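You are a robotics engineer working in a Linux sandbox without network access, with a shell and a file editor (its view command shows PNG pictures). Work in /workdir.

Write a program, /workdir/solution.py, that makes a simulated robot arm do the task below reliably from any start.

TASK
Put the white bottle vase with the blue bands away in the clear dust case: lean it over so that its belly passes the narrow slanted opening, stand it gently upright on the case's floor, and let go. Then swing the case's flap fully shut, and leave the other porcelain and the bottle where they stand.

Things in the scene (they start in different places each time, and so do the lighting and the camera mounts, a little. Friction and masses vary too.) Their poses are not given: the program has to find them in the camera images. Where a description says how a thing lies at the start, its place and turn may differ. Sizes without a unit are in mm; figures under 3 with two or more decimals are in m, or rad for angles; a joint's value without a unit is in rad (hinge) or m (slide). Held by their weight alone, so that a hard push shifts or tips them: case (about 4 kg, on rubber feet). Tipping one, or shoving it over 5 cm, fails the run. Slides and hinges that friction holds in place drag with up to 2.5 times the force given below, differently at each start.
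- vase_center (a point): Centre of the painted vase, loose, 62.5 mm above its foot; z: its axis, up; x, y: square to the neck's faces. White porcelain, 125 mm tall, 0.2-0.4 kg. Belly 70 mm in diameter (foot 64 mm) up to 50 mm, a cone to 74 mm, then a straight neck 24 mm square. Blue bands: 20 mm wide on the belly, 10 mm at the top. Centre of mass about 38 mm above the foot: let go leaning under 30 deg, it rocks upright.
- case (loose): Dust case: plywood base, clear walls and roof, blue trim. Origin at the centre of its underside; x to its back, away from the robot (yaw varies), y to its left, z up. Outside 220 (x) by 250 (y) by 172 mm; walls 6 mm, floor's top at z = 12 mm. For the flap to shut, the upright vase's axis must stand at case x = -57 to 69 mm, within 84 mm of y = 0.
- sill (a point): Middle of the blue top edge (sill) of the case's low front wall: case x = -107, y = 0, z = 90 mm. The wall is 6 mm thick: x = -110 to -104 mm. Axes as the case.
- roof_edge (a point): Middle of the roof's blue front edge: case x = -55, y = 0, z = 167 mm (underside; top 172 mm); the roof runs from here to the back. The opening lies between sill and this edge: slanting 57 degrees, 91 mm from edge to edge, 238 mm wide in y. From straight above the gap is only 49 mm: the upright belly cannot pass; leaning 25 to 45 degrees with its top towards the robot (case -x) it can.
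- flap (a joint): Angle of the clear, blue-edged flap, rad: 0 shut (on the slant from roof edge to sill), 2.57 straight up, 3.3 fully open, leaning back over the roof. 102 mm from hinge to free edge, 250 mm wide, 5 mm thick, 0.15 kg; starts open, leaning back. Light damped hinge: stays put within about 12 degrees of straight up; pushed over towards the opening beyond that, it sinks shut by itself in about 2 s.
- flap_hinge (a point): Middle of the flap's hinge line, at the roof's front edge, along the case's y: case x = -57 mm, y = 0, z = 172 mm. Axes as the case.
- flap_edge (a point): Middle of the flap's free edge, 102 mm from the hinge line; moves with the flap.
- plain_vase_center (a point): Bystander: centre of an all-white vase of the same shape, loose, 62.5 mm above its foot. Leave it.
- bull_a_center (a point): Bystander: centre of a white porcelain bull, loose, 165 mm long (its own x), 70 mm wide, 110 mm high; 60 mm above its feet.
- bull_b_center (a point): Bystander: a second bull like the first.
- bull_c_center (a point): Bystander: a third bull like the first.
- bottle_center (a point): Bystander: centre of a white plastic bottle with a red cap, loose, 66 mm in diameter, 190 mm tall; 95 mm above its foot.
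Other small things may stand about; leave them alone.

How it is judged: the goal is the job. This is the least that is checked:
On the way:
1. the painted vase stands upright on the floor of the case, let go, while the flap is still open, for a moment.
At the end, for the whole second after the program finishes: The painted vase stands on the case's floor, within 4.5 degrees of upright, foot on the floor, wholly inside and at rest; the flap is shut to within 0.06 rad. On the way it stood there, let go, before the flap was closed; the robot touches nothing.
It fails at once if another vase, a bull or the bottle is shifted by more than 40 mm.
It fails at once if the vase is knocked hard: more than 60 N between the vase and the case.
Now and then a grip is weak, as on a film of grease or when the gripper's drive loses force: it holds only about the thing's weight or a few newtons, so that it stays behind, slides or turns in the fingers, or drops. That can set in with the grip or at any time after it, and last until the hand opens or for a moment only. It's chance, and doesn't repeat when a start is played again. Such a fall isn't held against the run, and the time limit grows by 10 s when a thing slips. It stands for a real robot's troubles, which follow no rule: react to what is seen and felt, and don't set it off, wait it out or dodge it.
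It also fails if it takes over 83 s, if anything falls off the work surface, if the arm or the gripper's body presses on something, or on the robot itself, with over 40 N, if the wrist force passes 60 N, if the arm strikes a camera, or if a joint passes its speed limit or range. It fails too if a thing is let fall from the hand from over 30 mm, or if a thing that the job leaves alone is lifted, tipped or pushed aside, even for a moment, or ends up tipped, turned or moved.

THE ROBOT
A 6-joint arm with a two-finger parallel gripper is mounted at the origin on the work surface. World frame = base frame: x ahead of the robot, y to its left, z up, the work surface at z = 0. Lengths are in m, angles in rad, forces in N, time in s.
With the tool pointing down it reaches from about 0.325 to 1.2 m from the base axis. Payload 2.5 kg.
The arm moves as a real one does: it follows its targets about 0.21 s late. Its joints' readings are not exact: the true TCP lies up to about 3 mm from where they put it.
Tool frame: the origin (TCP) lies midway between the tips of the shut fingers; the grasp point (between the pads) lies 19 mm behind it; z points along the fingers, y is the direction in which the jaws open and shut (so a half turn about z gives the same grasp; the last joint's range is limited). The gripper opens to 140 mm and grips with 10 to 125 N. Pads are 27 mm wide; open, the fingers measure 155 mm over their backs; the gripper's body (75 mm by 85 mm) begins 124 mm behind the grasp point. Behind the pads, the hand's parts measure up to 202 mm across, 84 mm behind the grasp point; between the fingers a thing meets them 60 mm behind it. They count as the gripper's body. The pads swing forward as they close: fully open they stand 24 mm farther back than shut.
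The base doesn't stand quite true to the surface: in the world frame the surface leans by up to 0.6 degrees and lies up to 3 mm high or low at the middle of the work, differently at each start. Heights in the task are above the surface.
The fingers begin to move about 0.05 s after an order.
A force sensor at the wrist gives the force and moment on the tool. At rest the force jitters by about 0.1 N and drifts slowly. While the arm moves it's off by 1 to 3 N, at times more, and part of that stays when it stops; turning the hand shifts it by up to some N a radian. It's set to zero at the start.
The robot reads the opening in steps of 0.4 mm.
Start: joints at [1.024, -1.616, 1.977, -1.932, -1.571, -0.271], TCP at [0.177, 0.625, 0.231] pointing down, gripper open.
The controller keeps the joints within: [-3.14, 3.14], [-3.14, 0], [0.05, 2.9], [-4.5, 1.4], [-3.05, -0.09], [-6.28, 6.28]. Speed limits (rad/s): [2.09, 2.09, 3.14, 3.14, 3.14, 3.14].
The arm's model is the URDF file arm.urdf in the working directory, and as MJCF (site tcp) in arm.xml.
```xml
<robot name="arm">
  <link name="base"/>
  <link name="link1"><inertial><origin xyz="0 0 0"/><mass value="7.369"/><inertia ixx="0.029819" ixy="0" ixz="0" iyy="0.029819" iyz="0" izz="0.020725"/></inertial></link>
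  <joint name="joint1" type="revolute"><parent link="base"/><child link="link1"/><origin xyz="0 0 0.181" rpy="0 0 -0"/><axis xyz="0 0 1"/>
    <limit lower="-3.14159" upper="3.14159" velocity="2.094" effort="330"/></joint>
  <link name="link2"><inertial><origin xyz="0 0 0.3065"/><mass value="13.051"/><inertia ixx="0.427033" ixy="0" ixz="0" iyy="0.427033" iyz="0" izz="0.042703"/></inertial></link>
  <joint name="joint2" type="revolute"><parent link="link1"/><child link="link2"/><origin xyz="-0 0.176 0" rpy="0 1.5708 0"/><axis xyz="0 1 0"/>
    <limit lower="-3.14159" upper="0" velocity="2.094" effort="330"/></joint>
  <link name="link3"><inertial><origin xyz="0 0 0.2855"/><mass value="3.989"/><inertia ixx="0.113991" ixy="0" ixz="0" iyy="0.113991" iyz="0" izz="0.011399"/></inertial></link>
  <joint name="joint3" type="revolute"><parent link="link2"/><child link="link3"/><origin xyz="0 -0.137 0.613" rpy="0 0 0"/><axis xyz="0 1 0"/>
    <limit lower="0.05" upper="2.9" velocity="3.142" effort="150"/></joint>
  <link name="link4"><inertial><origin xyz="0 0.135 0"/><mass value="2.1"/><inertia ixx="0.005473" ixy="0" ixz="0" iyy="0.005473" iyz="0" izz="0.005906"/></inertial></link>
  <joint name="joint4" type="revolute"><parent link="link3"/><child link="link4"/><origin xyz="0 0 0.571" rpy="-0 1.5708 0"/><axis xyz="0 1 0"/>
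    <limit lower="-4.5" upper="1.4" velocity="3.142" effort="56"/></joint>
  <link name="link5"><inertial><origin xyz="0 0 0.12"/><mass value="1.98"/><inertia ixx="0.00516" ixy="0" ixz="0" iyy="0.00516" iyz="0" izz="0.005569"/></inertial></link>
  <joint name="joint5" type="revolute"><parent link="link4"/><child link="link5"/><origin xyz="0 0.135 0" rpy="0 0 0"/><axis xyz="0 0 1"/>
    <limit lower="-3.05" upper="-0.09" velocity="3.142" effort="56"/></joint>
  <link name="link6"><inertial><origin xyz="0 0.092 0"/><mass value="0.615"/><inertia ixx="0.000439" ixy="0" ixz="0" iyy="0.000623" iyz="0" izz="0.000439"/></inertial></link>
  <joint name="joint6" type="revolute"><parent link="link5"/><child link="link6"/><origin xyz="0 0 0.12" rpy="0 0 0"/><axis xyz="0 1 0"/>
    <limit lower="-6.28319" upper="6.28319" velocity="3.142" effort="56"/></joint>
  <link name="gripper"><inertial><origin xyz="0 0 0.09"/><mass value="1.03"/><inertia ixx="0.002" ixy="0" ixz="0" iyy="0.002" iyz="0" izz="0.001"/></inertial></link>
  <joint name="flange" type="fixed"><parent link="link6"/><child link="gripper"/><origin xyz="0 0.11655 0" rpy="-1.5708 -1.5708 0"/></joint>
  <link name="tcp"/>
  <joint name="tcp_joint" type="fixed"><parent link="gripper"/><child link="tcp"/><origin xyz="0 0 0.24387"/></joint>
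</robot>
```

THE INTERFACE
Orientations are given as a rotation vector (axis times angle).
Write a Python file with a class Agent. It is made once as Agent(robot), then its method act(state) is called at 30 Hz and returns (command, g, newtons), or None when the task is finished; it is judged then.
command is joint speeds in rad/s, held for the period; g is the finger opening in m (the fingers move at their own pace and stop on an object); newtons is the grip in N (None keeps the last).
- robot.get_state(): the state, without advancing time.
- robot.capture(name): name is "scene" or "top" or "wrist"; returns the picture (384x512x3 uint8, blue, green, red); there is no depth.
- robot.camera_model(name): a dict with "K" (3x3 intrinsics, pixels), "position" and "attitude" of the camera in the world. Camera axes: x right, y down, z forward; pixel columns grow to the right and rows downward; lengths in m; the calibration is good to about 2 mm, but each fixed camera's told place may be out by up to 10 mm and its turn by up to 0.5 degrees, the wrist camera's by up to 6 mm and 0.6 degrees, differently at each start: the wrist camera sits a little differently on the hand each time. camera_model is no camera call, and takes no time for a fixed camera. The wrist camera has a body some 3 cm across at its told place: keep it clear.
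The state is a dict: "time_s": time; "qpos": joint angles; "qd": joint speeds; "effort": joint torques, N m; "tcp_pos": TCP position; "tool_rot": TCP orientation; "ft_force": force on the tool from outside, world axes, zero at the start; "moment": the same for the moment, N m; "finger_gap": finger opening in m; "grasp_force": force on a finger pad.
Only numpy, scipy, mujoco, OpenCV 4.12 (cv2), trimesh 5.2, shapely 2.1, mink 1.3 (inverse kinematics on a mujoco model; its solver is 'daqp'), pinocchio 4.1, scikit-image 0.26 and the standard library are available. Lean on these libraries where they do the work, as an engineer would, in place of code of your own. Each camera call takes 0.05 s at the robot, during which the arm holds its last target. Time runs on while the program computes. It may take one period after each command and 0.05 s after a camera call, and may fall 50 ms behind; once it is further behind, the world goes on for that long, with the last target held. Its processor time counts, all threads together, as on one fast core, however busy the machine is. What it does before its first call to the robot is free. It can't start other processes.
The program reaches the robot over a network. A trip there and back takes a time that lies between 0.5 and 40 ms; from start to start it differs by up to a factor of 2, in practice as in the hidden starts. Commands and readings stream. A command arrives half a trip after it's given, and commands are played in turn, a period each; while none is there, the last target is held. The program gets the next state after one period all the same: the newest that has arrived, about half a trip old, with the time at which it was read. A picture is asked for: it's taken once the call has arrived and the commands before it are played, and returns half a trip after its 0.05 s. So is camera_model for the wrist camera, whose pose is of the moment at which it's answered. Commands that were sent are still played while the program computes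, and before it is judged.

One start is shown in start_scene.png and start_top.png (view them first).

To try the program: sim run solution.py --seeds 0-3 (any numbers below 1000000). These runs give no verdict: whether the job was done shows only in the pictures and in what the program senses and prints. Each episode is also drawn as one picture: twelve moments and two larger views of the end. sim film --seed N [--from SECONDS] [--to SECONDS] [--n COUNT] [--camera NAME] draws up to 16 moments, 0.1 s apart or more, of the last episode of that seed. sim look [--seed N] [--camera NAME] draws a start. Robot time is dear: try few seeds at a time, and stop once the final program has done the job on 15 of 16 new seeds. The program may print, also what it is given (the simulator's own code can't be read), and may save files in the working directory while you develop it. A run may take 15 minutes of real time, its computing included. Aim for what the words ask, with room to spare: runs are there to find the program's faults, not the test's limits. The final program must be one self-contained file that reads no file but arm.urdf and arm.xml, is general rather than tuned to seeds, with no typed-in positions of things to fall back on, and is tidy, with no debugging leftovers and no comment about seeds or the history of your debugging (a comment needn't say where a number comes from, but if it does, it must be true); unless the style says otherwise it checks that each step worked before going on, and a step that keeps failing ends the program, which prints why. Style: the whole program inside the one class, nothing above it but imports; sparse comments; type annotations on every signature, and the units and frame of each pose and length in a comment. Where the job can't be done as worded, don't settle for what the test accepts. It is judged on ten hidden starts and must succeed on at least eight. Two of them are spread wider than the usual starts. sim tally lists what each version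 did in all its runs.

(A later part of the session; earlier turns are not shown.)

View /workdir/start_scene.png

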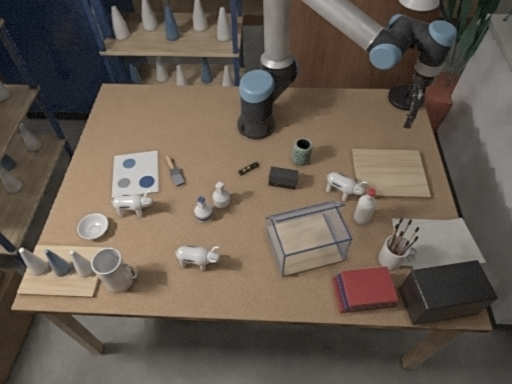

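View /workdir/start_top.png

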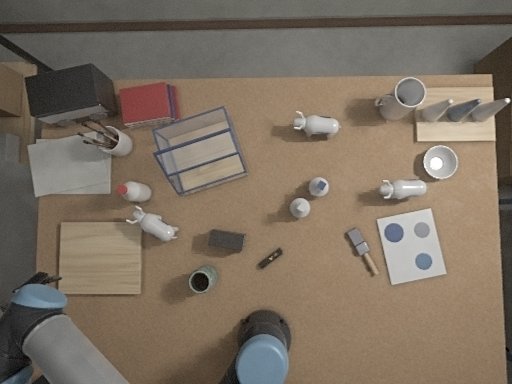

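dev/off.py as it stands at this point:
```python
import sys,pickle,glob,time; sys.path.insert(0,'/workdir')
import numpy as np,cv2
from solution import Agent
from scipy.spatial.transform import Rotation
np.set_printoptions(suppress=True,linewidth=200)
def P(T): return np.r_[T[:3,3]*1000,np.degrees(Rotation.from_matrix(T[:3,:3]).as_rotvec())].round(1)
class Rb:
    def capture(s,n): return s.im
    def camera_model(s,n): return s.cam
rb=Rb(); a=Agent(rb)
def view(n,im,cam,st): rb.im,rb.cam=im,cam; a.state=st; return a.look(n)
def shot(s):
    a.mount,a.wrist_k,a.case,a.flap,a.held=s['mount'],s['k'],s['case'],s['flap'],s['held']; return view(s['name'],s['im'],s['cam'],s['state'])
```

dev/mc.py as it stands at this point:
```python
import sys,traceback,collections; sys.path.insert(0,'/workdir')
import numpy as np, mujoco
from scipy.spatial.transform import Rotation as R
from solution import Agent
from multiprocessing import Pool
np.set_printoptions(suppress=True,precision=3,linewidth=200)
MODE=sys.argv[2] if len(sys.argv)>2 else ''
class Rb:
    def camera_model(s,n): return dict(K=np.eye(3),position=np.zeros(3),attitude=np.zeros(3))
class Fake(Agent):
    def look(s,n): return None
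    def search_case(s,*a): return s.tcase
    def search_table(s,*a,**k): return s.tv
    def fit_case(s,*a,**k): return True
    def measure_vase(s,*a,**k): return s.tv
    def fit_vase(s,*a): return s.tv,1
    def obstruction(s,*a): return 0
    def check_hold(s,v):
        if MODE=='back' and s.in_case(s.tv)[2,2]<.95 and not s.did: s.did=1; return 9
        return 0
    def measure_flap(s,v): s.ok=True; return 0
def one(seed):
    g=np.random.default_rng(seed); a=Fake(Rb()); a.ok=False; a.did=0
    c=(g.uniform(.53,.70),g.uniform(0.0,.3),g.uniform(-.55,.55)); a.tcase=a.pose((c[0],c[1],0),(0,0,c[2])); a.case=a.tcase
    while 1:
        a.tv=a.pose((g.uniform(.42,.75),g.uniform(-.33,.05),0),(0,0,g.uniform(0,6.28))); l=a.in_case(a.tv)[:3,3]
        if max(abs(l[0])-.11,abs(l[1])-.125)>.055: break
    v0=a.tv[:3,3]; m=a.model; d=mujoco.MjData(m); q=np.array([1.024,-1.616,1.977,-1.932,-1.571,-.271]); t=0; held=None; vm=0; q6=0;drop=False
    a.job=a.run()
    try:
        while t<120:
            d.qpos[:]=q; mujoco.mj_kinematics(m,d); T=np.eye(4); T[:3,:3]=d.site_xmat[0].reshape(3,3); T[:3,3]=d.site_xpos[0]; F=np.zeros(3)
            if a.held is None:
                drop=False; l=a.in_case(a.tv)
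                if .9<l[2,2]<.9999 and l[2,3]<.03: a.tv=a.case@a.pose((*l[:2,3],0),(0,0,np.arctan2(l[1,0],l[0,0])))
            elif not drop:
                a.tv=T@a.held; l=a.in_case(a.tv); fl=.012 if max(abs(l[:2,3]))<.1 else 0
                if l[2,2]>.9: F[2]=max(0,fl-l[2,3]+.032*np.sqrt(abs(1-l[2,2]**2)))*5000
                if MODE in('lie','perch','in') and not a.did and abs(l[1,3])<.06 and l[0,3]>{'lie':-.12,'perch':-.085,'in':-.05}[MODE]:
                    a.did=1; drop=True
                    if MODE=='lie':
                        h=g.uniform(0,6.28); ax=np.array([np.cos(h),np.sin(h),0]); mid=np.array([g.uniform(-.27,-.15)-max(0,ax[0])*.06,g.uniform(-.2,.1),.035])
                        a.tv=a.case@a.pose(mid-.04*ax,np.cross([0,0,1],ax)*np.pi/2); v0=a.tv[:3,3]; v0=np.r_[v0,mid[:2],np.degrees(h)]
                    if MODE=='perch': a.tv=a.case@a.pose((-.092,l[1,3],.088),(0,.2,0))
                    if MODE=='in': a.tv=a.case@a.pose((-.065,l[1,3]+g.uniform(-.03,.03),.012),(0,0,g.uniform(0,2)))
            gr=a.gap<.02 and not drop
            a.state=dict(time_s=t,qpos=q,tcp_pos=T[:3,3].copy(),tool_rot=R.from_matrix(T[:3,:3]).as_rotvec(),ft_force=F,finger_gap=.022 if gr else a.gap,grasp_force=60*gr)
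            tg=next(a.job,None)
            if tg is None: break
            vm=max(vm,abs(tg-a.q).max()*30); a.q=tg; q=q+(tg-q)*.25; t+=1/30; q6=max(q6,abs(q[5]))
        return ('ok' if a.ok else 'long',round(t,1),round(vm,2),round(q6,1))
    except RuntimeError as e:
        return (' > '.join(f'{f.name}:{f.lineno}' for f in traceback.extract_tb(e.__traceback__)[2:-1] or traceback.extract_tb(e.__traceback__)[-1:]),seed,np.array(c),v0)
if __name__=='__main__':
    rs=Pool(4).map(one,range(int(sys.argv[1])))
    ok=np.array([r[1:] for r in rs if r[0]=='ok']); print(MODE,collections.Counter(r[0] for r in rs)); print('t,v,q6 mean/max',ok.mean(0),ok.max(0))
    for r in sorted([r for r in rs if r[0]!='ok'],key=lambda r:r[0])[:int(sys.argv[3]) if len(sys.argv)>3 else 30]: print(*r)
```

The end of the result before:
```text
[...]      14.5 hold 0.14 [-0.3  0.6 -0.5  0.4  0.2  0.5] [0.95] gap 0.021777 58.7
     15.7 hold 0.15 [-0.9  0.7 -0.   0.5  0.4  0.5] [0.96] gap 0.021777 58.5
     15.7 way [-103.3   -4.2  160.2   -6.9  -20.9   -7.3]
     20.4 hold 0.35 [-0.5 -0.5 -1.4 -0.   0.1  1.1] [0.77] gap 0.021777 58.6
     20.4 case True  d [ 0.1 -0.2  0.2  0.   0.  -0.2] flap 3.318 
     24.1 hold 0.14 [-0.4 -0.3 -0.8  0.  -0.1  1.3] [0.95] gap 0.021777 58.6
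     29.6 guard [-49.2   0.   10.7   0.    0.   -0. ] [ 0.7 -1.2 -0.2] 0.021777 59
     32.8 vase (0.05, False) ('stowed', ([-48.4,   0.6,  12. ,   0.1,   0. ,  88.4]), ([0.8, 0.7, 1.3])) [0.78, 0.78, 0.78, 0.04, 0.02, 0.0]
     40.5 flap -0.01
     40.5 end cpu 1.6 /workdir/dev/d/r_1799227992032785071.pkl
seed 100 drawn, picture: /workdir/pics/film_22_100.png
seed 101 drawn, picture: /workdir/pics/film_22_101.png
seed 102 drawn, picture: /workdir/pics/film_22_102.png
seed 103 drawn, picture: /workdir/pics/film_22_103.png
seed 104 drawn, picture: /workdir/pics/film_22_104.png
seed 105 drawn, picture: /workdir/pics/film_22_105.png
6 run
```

```bash
cd /workdir; sed -n 143p solution.py; sed -i 's/c=(g.uniform(.53,.70),g.uniform(0.0,.3),g.uniform(-.55,.55))/c=(g.uniform(*XR),g.uniform(*YR),g.uniform(-.55,.55))/; s/^class Rb:/import os\nXR=eval(os.environ.get("XR","(.53,.70)")); YR=eval(os.environ.get("YR","(0,.3)"))\nclass Rb:/' dev/mc.py; export OMP_NUM_THREADS=1; XR='(.48,.58)' YR='(-.02,.25)' python3 dev/mc.py 200 '' 70; XR='(.66,.8)' YR='(-.02,.36)' python3 dev/mc.py 60 '' 10
```

```text
            yield from self.travel(stations, 0.35)
 Counter({'ok': 153, 'put_in:218': 46, 'shut_flap:381': 1})
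t,v,q6 mean/max [38.639  1.582  1.747] [41.7  1.7  2.8]
put_in:218 0 [ 0.544  0.053 -0.505] [ 0.729 -0.02   0.   ]
put_in:218 9 [0.567 0.057 0.113] [ 0.564 -0.146  0.   ]
put_in:218 11 [0.493 0.115 0.112] [ 0.429 -0.274  0.   ]
put_in:218 16 [ 0.537  0.096 -0.447] [ 0.709 -0.005  0.   ]
put_in:218 22 [ 0.517  0.034 -0.453] [ 0.636 -0.155  0.   ]
put_in:218 24 [0.513 0.089 0.082] [ 0.587 -0.116  0.   ]
put_in:218 25 [ 0.496 -0.02  -0.312] [ 0.541 -0.329  0.   ]
put_in:218 29 [0.485 0.117 0.021] [ 0.508 -0.281  0.   ]
put_in:218 41 [ 0.575  0.187 -0.411] [ 0.693 -0.007  0.   ]
put_in:218 43 [ 0.545 -0.008 -0.528] [ 0.697 -0.107  0.   ]
put_in:218 44 [ 0.492  0.05  -0.104] [ 0.74  -0.268  0.   ]
put_in:218 47 [ 0.554  0.183 -0.038] [ 0.486 -0.004  0.   ]
put_in:218 60 [ 0.512 -0.013 -0.49 ] [ 0.747 -0.002  0.   ]
put_in:218 64 [ 0.574  0.121 -0.478] [ 0.745 -0.092  0.   ]
put_in:218 67 [0.521 0.014 0.015] [ 0.522 -0.195  0.   ]
put_in:218 71 [0.505 0.122 0.287] [ 0.629 -0.252  0.   ]
put_in:218 75 [0.501 0.021 0.181] [0.726 0.03  0.   ]
put_in:218 85 [ 0.484  0.107 -0.041] [ 0.496 -0.078  0.   ]
put_in:218 88 [0.501 0.17  0.207] [ 0.647 -0.078  0.   ]
put_in:218 91 [0.508 0.226 0.351] [ 0.517 -0.013  0.   ]
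put_in:218 94 [0.504 0.193 0.244] [ 0.435 -0.205  0.   ]
put_in:218 102 [0.496 0.138 0.356] [ 0.518 -0.07   0.   ]
put_in:218 103 [ 0.511  0.041 -0.35 ] [ 0.704 -0.004  0.   ]
put_in:218 111 [0.495 0.026 0.007] [0.683 0.038 0.   ]
put_in:218 112 [0.492 0.208 0.329] [ 0.426 -0.301  0.   ]
put_in:218 113 [ 0.487  0.021 -0.391] [ 0.621 -0.155  0.   ]
put_in:218 114 [ 0.553  0.018 -0.073] [ 0.456 -0.269  0.   ]
put_in:218 127 [ 0.486  0.037 -0.221] [ 0.72 -0.21  0.  ]
put_in:218 132 [0.494 0.197 0.27 ] [ 0.711 -0.012  0.   ]
put_in:218 136 [ 0.493 -0.001 -0.422] [ 0.732 -0.249  0.   ]
put_in:218 140 [0.547 0.148 0.228] [ 0.494 -0.1    0.   ]
put_in:218 142 [0.482 0.009 0.163] [ 0.737 -0.037  0.   ]
put_in:218 149 [ 0.488  0.05  -0.306] [ 0.664 -0.156  0.   ]
put_in:218 150 [0.48  0.231 0.313] [ 0.53  -0.069  0.   ]
put_in:218 152 [ 0.502  0.05  -0.496] [ 0.598 -0.124  0.   ]
put_in:218 159 [ 0.561  0.136 -0.153] [0.75  0.016 0.   ]
put_in:218 162 [0.487 0.043 0.159] [ 0.689 -0.328  0.   ]
put_in:218 167 [0.492 0.155 0.081] [ 0.471 -0.027  0.   ]
put_in:218 171 [0.49  0.185 0.047] [ 0.51  -0.018  0.   ]
put_in:218 177 [0.529 0.065 0.102] [ 0.631 -0.322  0.   ]
put_in:218 178 [ 0.556 -0.007 -0.546] [ 0.671 -0.225  0.   ]
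put_in:218 182 [ 0.497  0.066 -0.027] [ 0.608 -0.235  0.   ]
put_in:218 184 [0.482 0.138 0.418] [ 0.657 -0.025  0.   ]
put_in:218 187 [0.505 0.075 0.005] [ 0.646 -0.272  0.   ]
put_in:218 188 [0.49  0.174 0.371] [ 0.622 -0.055  0.   ]
put_in:218 189 [ 0.529  0.018 -0.044] [ 0.693 -0.277  0.   ]
shut_flap:381 65 [ 0.485  0.12  -0.138] [ 0.512 -0.314  0.   ]
 Counter({'ok': 60})
t,v,q6 mean/max [37.325  1.587  1.55 ] [39.4   1.69  2.5 ]
```

```bash
cd /workdir; cat > dev/t12.py <<'E'
from off import *
from scipy.interpolate import PchipInterpolator as PI
from itertools import product
from multiprocessing import Pool
a.held=np.linalg.inv(a.aim(a.GRIP_POINT,0,a.GRIP_TILT)); prof=PI(np.arange(8),a.WAY_IN)(np.linspace(0,7,15))
slant=np.array([np.cos(a.FLAP_SLANT),0,np.sin(a.FLAP_SLANT)]); belly=a.pose((0,0,.03))
def way(y,sw,tw):
    w=[]
    for x,z,l,sh in prof:
        v=a.pose((x,y,z),(0,-np.radians(l),0))@belly; v[:3,:3]=a.pose(turn=slant*np.radians(sw)*sh)[:3,:3]@v[:3,:3]; w.append(a.case@v@np.linalg.inv(belly)@a.pose(turn=(0,0,np.radians(tw)*sh)))
    return w
def f(c):
    a.case=a.pose((c[0],c[1],0),(0,0,c[2])); out=[]
    for tw in(0,25,-25):
        out.append((tw,[(y,sw) for y,sw in product((0,40,-40),(0,20,-20,30,-30,40,-40,48,-48)) if a.can_carry(way(y/1000,sw,tw)[::-1],True,.003)]))
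    return c,out
C=[(.544,.053,-.505),(.567,.057,.113),(.493,.115,.112),(.513,.089,.082),(.575,.187,-.411),(.554,.183,-.038),(.521,.014,.015),(.505,.122,.287),(.553,.018,-.073),(.547,.148,.228),(.529,.065,.102),(.508,.226,.351),(.556,.051,.007)]
for r in Pool(4).map(f,C): print(str(r).replace(' ',''))
E
OMP_NUM_THREADS=1 python3 dev/t12.py
```

```text
((0.544,0.053,-0.505),[(0,[(0,0),(0,20),(0,30),(40,0),(40,20),(40,30),(-40,20),(-40,30),(-40,48)]),(25,[(0,40),(0,48),(40,40),(-40,40),(-40,48)]),(-25,[])])
((0.567,0.057,0.113),[(0,[(40,-48),(-40,-30)]),(25,[]),(-25,[(0,-48),(-40,-40)])])
((0.493,0.115,0.112),[(0,[]),(25,[]),(-25,[])])
((0.513,0.089,0.082),[(0,[]),(25,[]),(-25,[])])
((0.575,0.187,-0.411),[(0,[(0,0),(0,20),(0,30),(40,0),(40,20),(40,-20),(40,30),(-40,0),(-40,20),(-40,30),(-40,48)]),(25,[(0,40),(0,48),(40,40),(-40,40),(-40,48)]),(-25,[(0,-20)])])
((0.554,0.183,-0.038),[(0,[(0,20),(0,30),(40,20),(40,30),(-40,20),(-40,30),(-40,48)]),(25,[(0,40),(0,48),(40,40),(-40,40),(-40,48)]),(-25,[])])
((0.521,0.014,0.015),[(0,[]),(25,[]),(-25,[])])
((0.505,0.122,0.287),[(0,[]),(25,[]),(-25,[])])
((0.553,0.018,-0.073),[(0,[]),(25,[]),(-25,[])])
((0.547,0.148,0.228),[(0,[]),(25,[]),(-25,[])])
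((0.529,0.065,0.102),[(0,[]),(25,[]),(-25,[])])
((0.508,0.226,0.351),[(0,[]),(25,[]),(-25,[])])
((0.556,0.051,0.007),[(0,[]),(25,[]),(-25,[])])
```

```bash
cd /workdir; sed -i '/^def f(c)/,$d' dev/t12.py; cp dev/t12.py dev/t13.py; cat >> dev/t13.py <<'E'
for c in[(.556,.051,.007),(.513,.089,.082)]:
  a.case=a.pose((c[0],c[1],0),(0,0,c[2])); print(c)
  for y,sw in product((40,-40),(20,30,40,48,-20,-30,-40,-48)):
    q=a.READY; msg='ok'
    for i,v in list(enumerate(way(y/1000,sw,0)))[::-1]:
        T=v@np.linalg.inv(a.held); q2=a.solve(T,q)
        if q2 is None: msg=f'{i} noik {a.kin.q.round(2)} R{a.wrist_radius(T):.2f}';break
        if i<14 and abs(q2-q).max()>.45: msg=f'{i} jump';break
        q=q2
        if a.clearance(q)<.003: msg=f'{i} {q.round(2)} R{a.wrist_radius(T):.2f} '+str({(int(k.geom[0]),int(k.geom[1])):round(k.dist,3) for k in a.kin.data.contact if k.dist<.003});break
    print(' ',y,sw,msg)
print([(i,a.model.geom_size[i].round(3).tolist()) for i in range(a.model.ngeom)])
E
python3 dev/t13.py
```

```text
(0.556, 0.051, 0.007)
  40 20 10 [-0.19 -1.93  2.86 -3.25 -1.54 -0.12] R0.28 {(0, 6): -0.006, (3, 7): -0.011, (4, 7): -0.004}
  40 30 10 [-0.1  -1.87  2.84 -3.29 -1.65 -0.04] R0.29 {(3, 7): -0.001}
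  40 40 4 [ 0.6  -1.51  2.67 -3.16 -2.68  0.71] R0.41 {(11, 23): -0.034}
  40 48 8 [ 0.52 -1.39  2.65 -3.33 -2.6   0.61] R0.43 {(11, 22): -0.004}
  40 -20 10 noik [-0.55 -2.18  2.86 -2.84 -1.12 -0.48] R0.25
  40 -30 10 noik [-0.64 -2.24  2.86 -2.72 -1.02 -0.6 ] R0.25
  40 -40 10 noik [-0.73 -2.28  2.86 -2.59 -0.94 -0.73] R0.25
  40 -48 10 noik [-0.79 -2.3   2.86 -2.5  -0.88 -0.82] R0.25
  -40 20 10 noik [-0.52 -2.1   2.86 -3.02 -1.33 -0.38] R0.25
  -40 30 10 noik [-0.43 -2.03  2.86 -3.12 -1.44 -0.28] R0.26
  -40 40 10 noik [-0.34 -1.96  2.86 -3.22 -1.54 -0.2 ] R0.27
  -40 48 10 noik [-0.28 -1.9   2.86 -3.3  -1.62 -0.15] R0.27
  -40 -20 10 noik [-0.91 -2.33  2.86 -2.52 -0.93 -0.84] R0.25
  -40 -30 10 [-0.97 -2.35  2.86 -2.41 -0.87 -0.96] R0.25 {(0, 6): -0.013, (3, 7): 0.001, (4, 7): -0.002}
  -40 -40 10 [-1.02 -2.33  2.84 -2.31 -0.83 -1.06] R0.26 {(0, 6): -0.002}
  -40 -48 9 jump
(0.513, 0.089, 0.082)
  40 20 11 [-0.23 -2.17  2.85 -2.88 -1.43 -0.23] R0.26 {(0, 6): -0.005, (3, 7): -0.003, (4, 7): -0.0}
  40 30 11 [-0.18 -2.14  2.84 -2.91 -1.48 -0.18] R0.27 {(0, 6): -0.002, (3, 7): -0.001, (4, 7): 0.003}
  40 40 11 [-0.14 -2.11  2.84 -2.95 -1.53 -0.14] R0.27 {(0, 6): 0.002, (3, 7): 0.002}
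  40 48 10 [ 0.13 -1.89  2.85 -3.27 -1.85  0.1 ] R0.28 {(0, 6): -0.001, (3, 7): -0.008, (4, 7): 0.0}
  40 -20 11 [-0.42 -2.3   2.86 -2.69 -1.24 -0.43] R0.25 {(0, 6): -0.013, (3, 7): -0.005, (4, 7): -0.005}
  40 -30 11 [-0.46 -2.33  2.86 -2.64 -1.19 -0.49] R0.25 {(0, 6): -0.013, (3, 7): -0.004, (4, 7): -0.004}
  40 -40 11 [-0.51 -2.35  2.85 -2.58 -1.15 -0.54] R0.25 {(0, 6): -0.012, (3, 7): -0.002, (4, 7): -0.003}
  40 -48 11 [-0.54 -2.37  2.85 -2.54 -1.12 -0.59] R0.25 {(0, 6): -0.012, (3, 7): -0.0, (4, 7): -0.002}
  -40 20 11 noik [-0.61 -2.36  2.86 -2.62 -1.22 -0.56] R0.24
  -40 30 11 noik [-0.56 -2.33  2.86 -2.68 -1.26 -0.51] R0.24
  -40 40 11 noik [-0.52 -2.29  2.86 -2.73 -1.31 -0.45] R0.25
  -40 48 11 noik [-0.48 -2.27  2.86 -2.77 -1.35 -0.41] R0.25
  -40 -20 11 noik [-0.76 -2.41  2.84 -2.43 -1.08 -0.76] R0.24
  -40 -30 11 noik [-0.79 -2.41  2.83 -2.38 -1.05 -0.81] R0.24
  -40 -40 11 noik [-0.82 -2.41  2.83 -2.34 -1.03 -0.86] R0.24
  -40 -48 11 noik [-0.84 -2.41  2.82 -2.3  -1.01 -0.91] R0.25
[(0, [0.105, 0.105, 0.0]), (1, [2.0, 2.0, 1.0]), (2, [2.0, 2.0, 1.0]), (3, [0.098, 0.08, 0.0]), (4, [0.08, 0.3, 0.0]), (5, [0.055, 0.28, 0.0]), (6, [0.056, 0.08, 0.0]), (7, [0.056, 0.08, 0.0]), (8, [0.056, 0.038, 0.0]), (9, [0.056, 0.045, 0.0]), (10, [0.035, 0.007, 0.0]), (11, [0.014, 0.035, 0.027]), (12, [0.016, 0.066, 0.018]), (13, [0.02, 0.076, 0.028]), (14, [0.04, 0.07, 0.022]), (15, [0.012, 0.012, 0.025]), (16, [0.035, 0.035, 0.042]), (17, [0.003, 0.125, 0.045]), (18, [0.003, 0.125, 0.086]), (19, [0.082, 0.125, 0.002]), (20, [0.11, 0.125, 0.006]), (21, [0.003, 0.104, 0.131]), (22, [0.003, 0.104, 0.131]), (23, [0.051, 0.125, 0.002])]
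```

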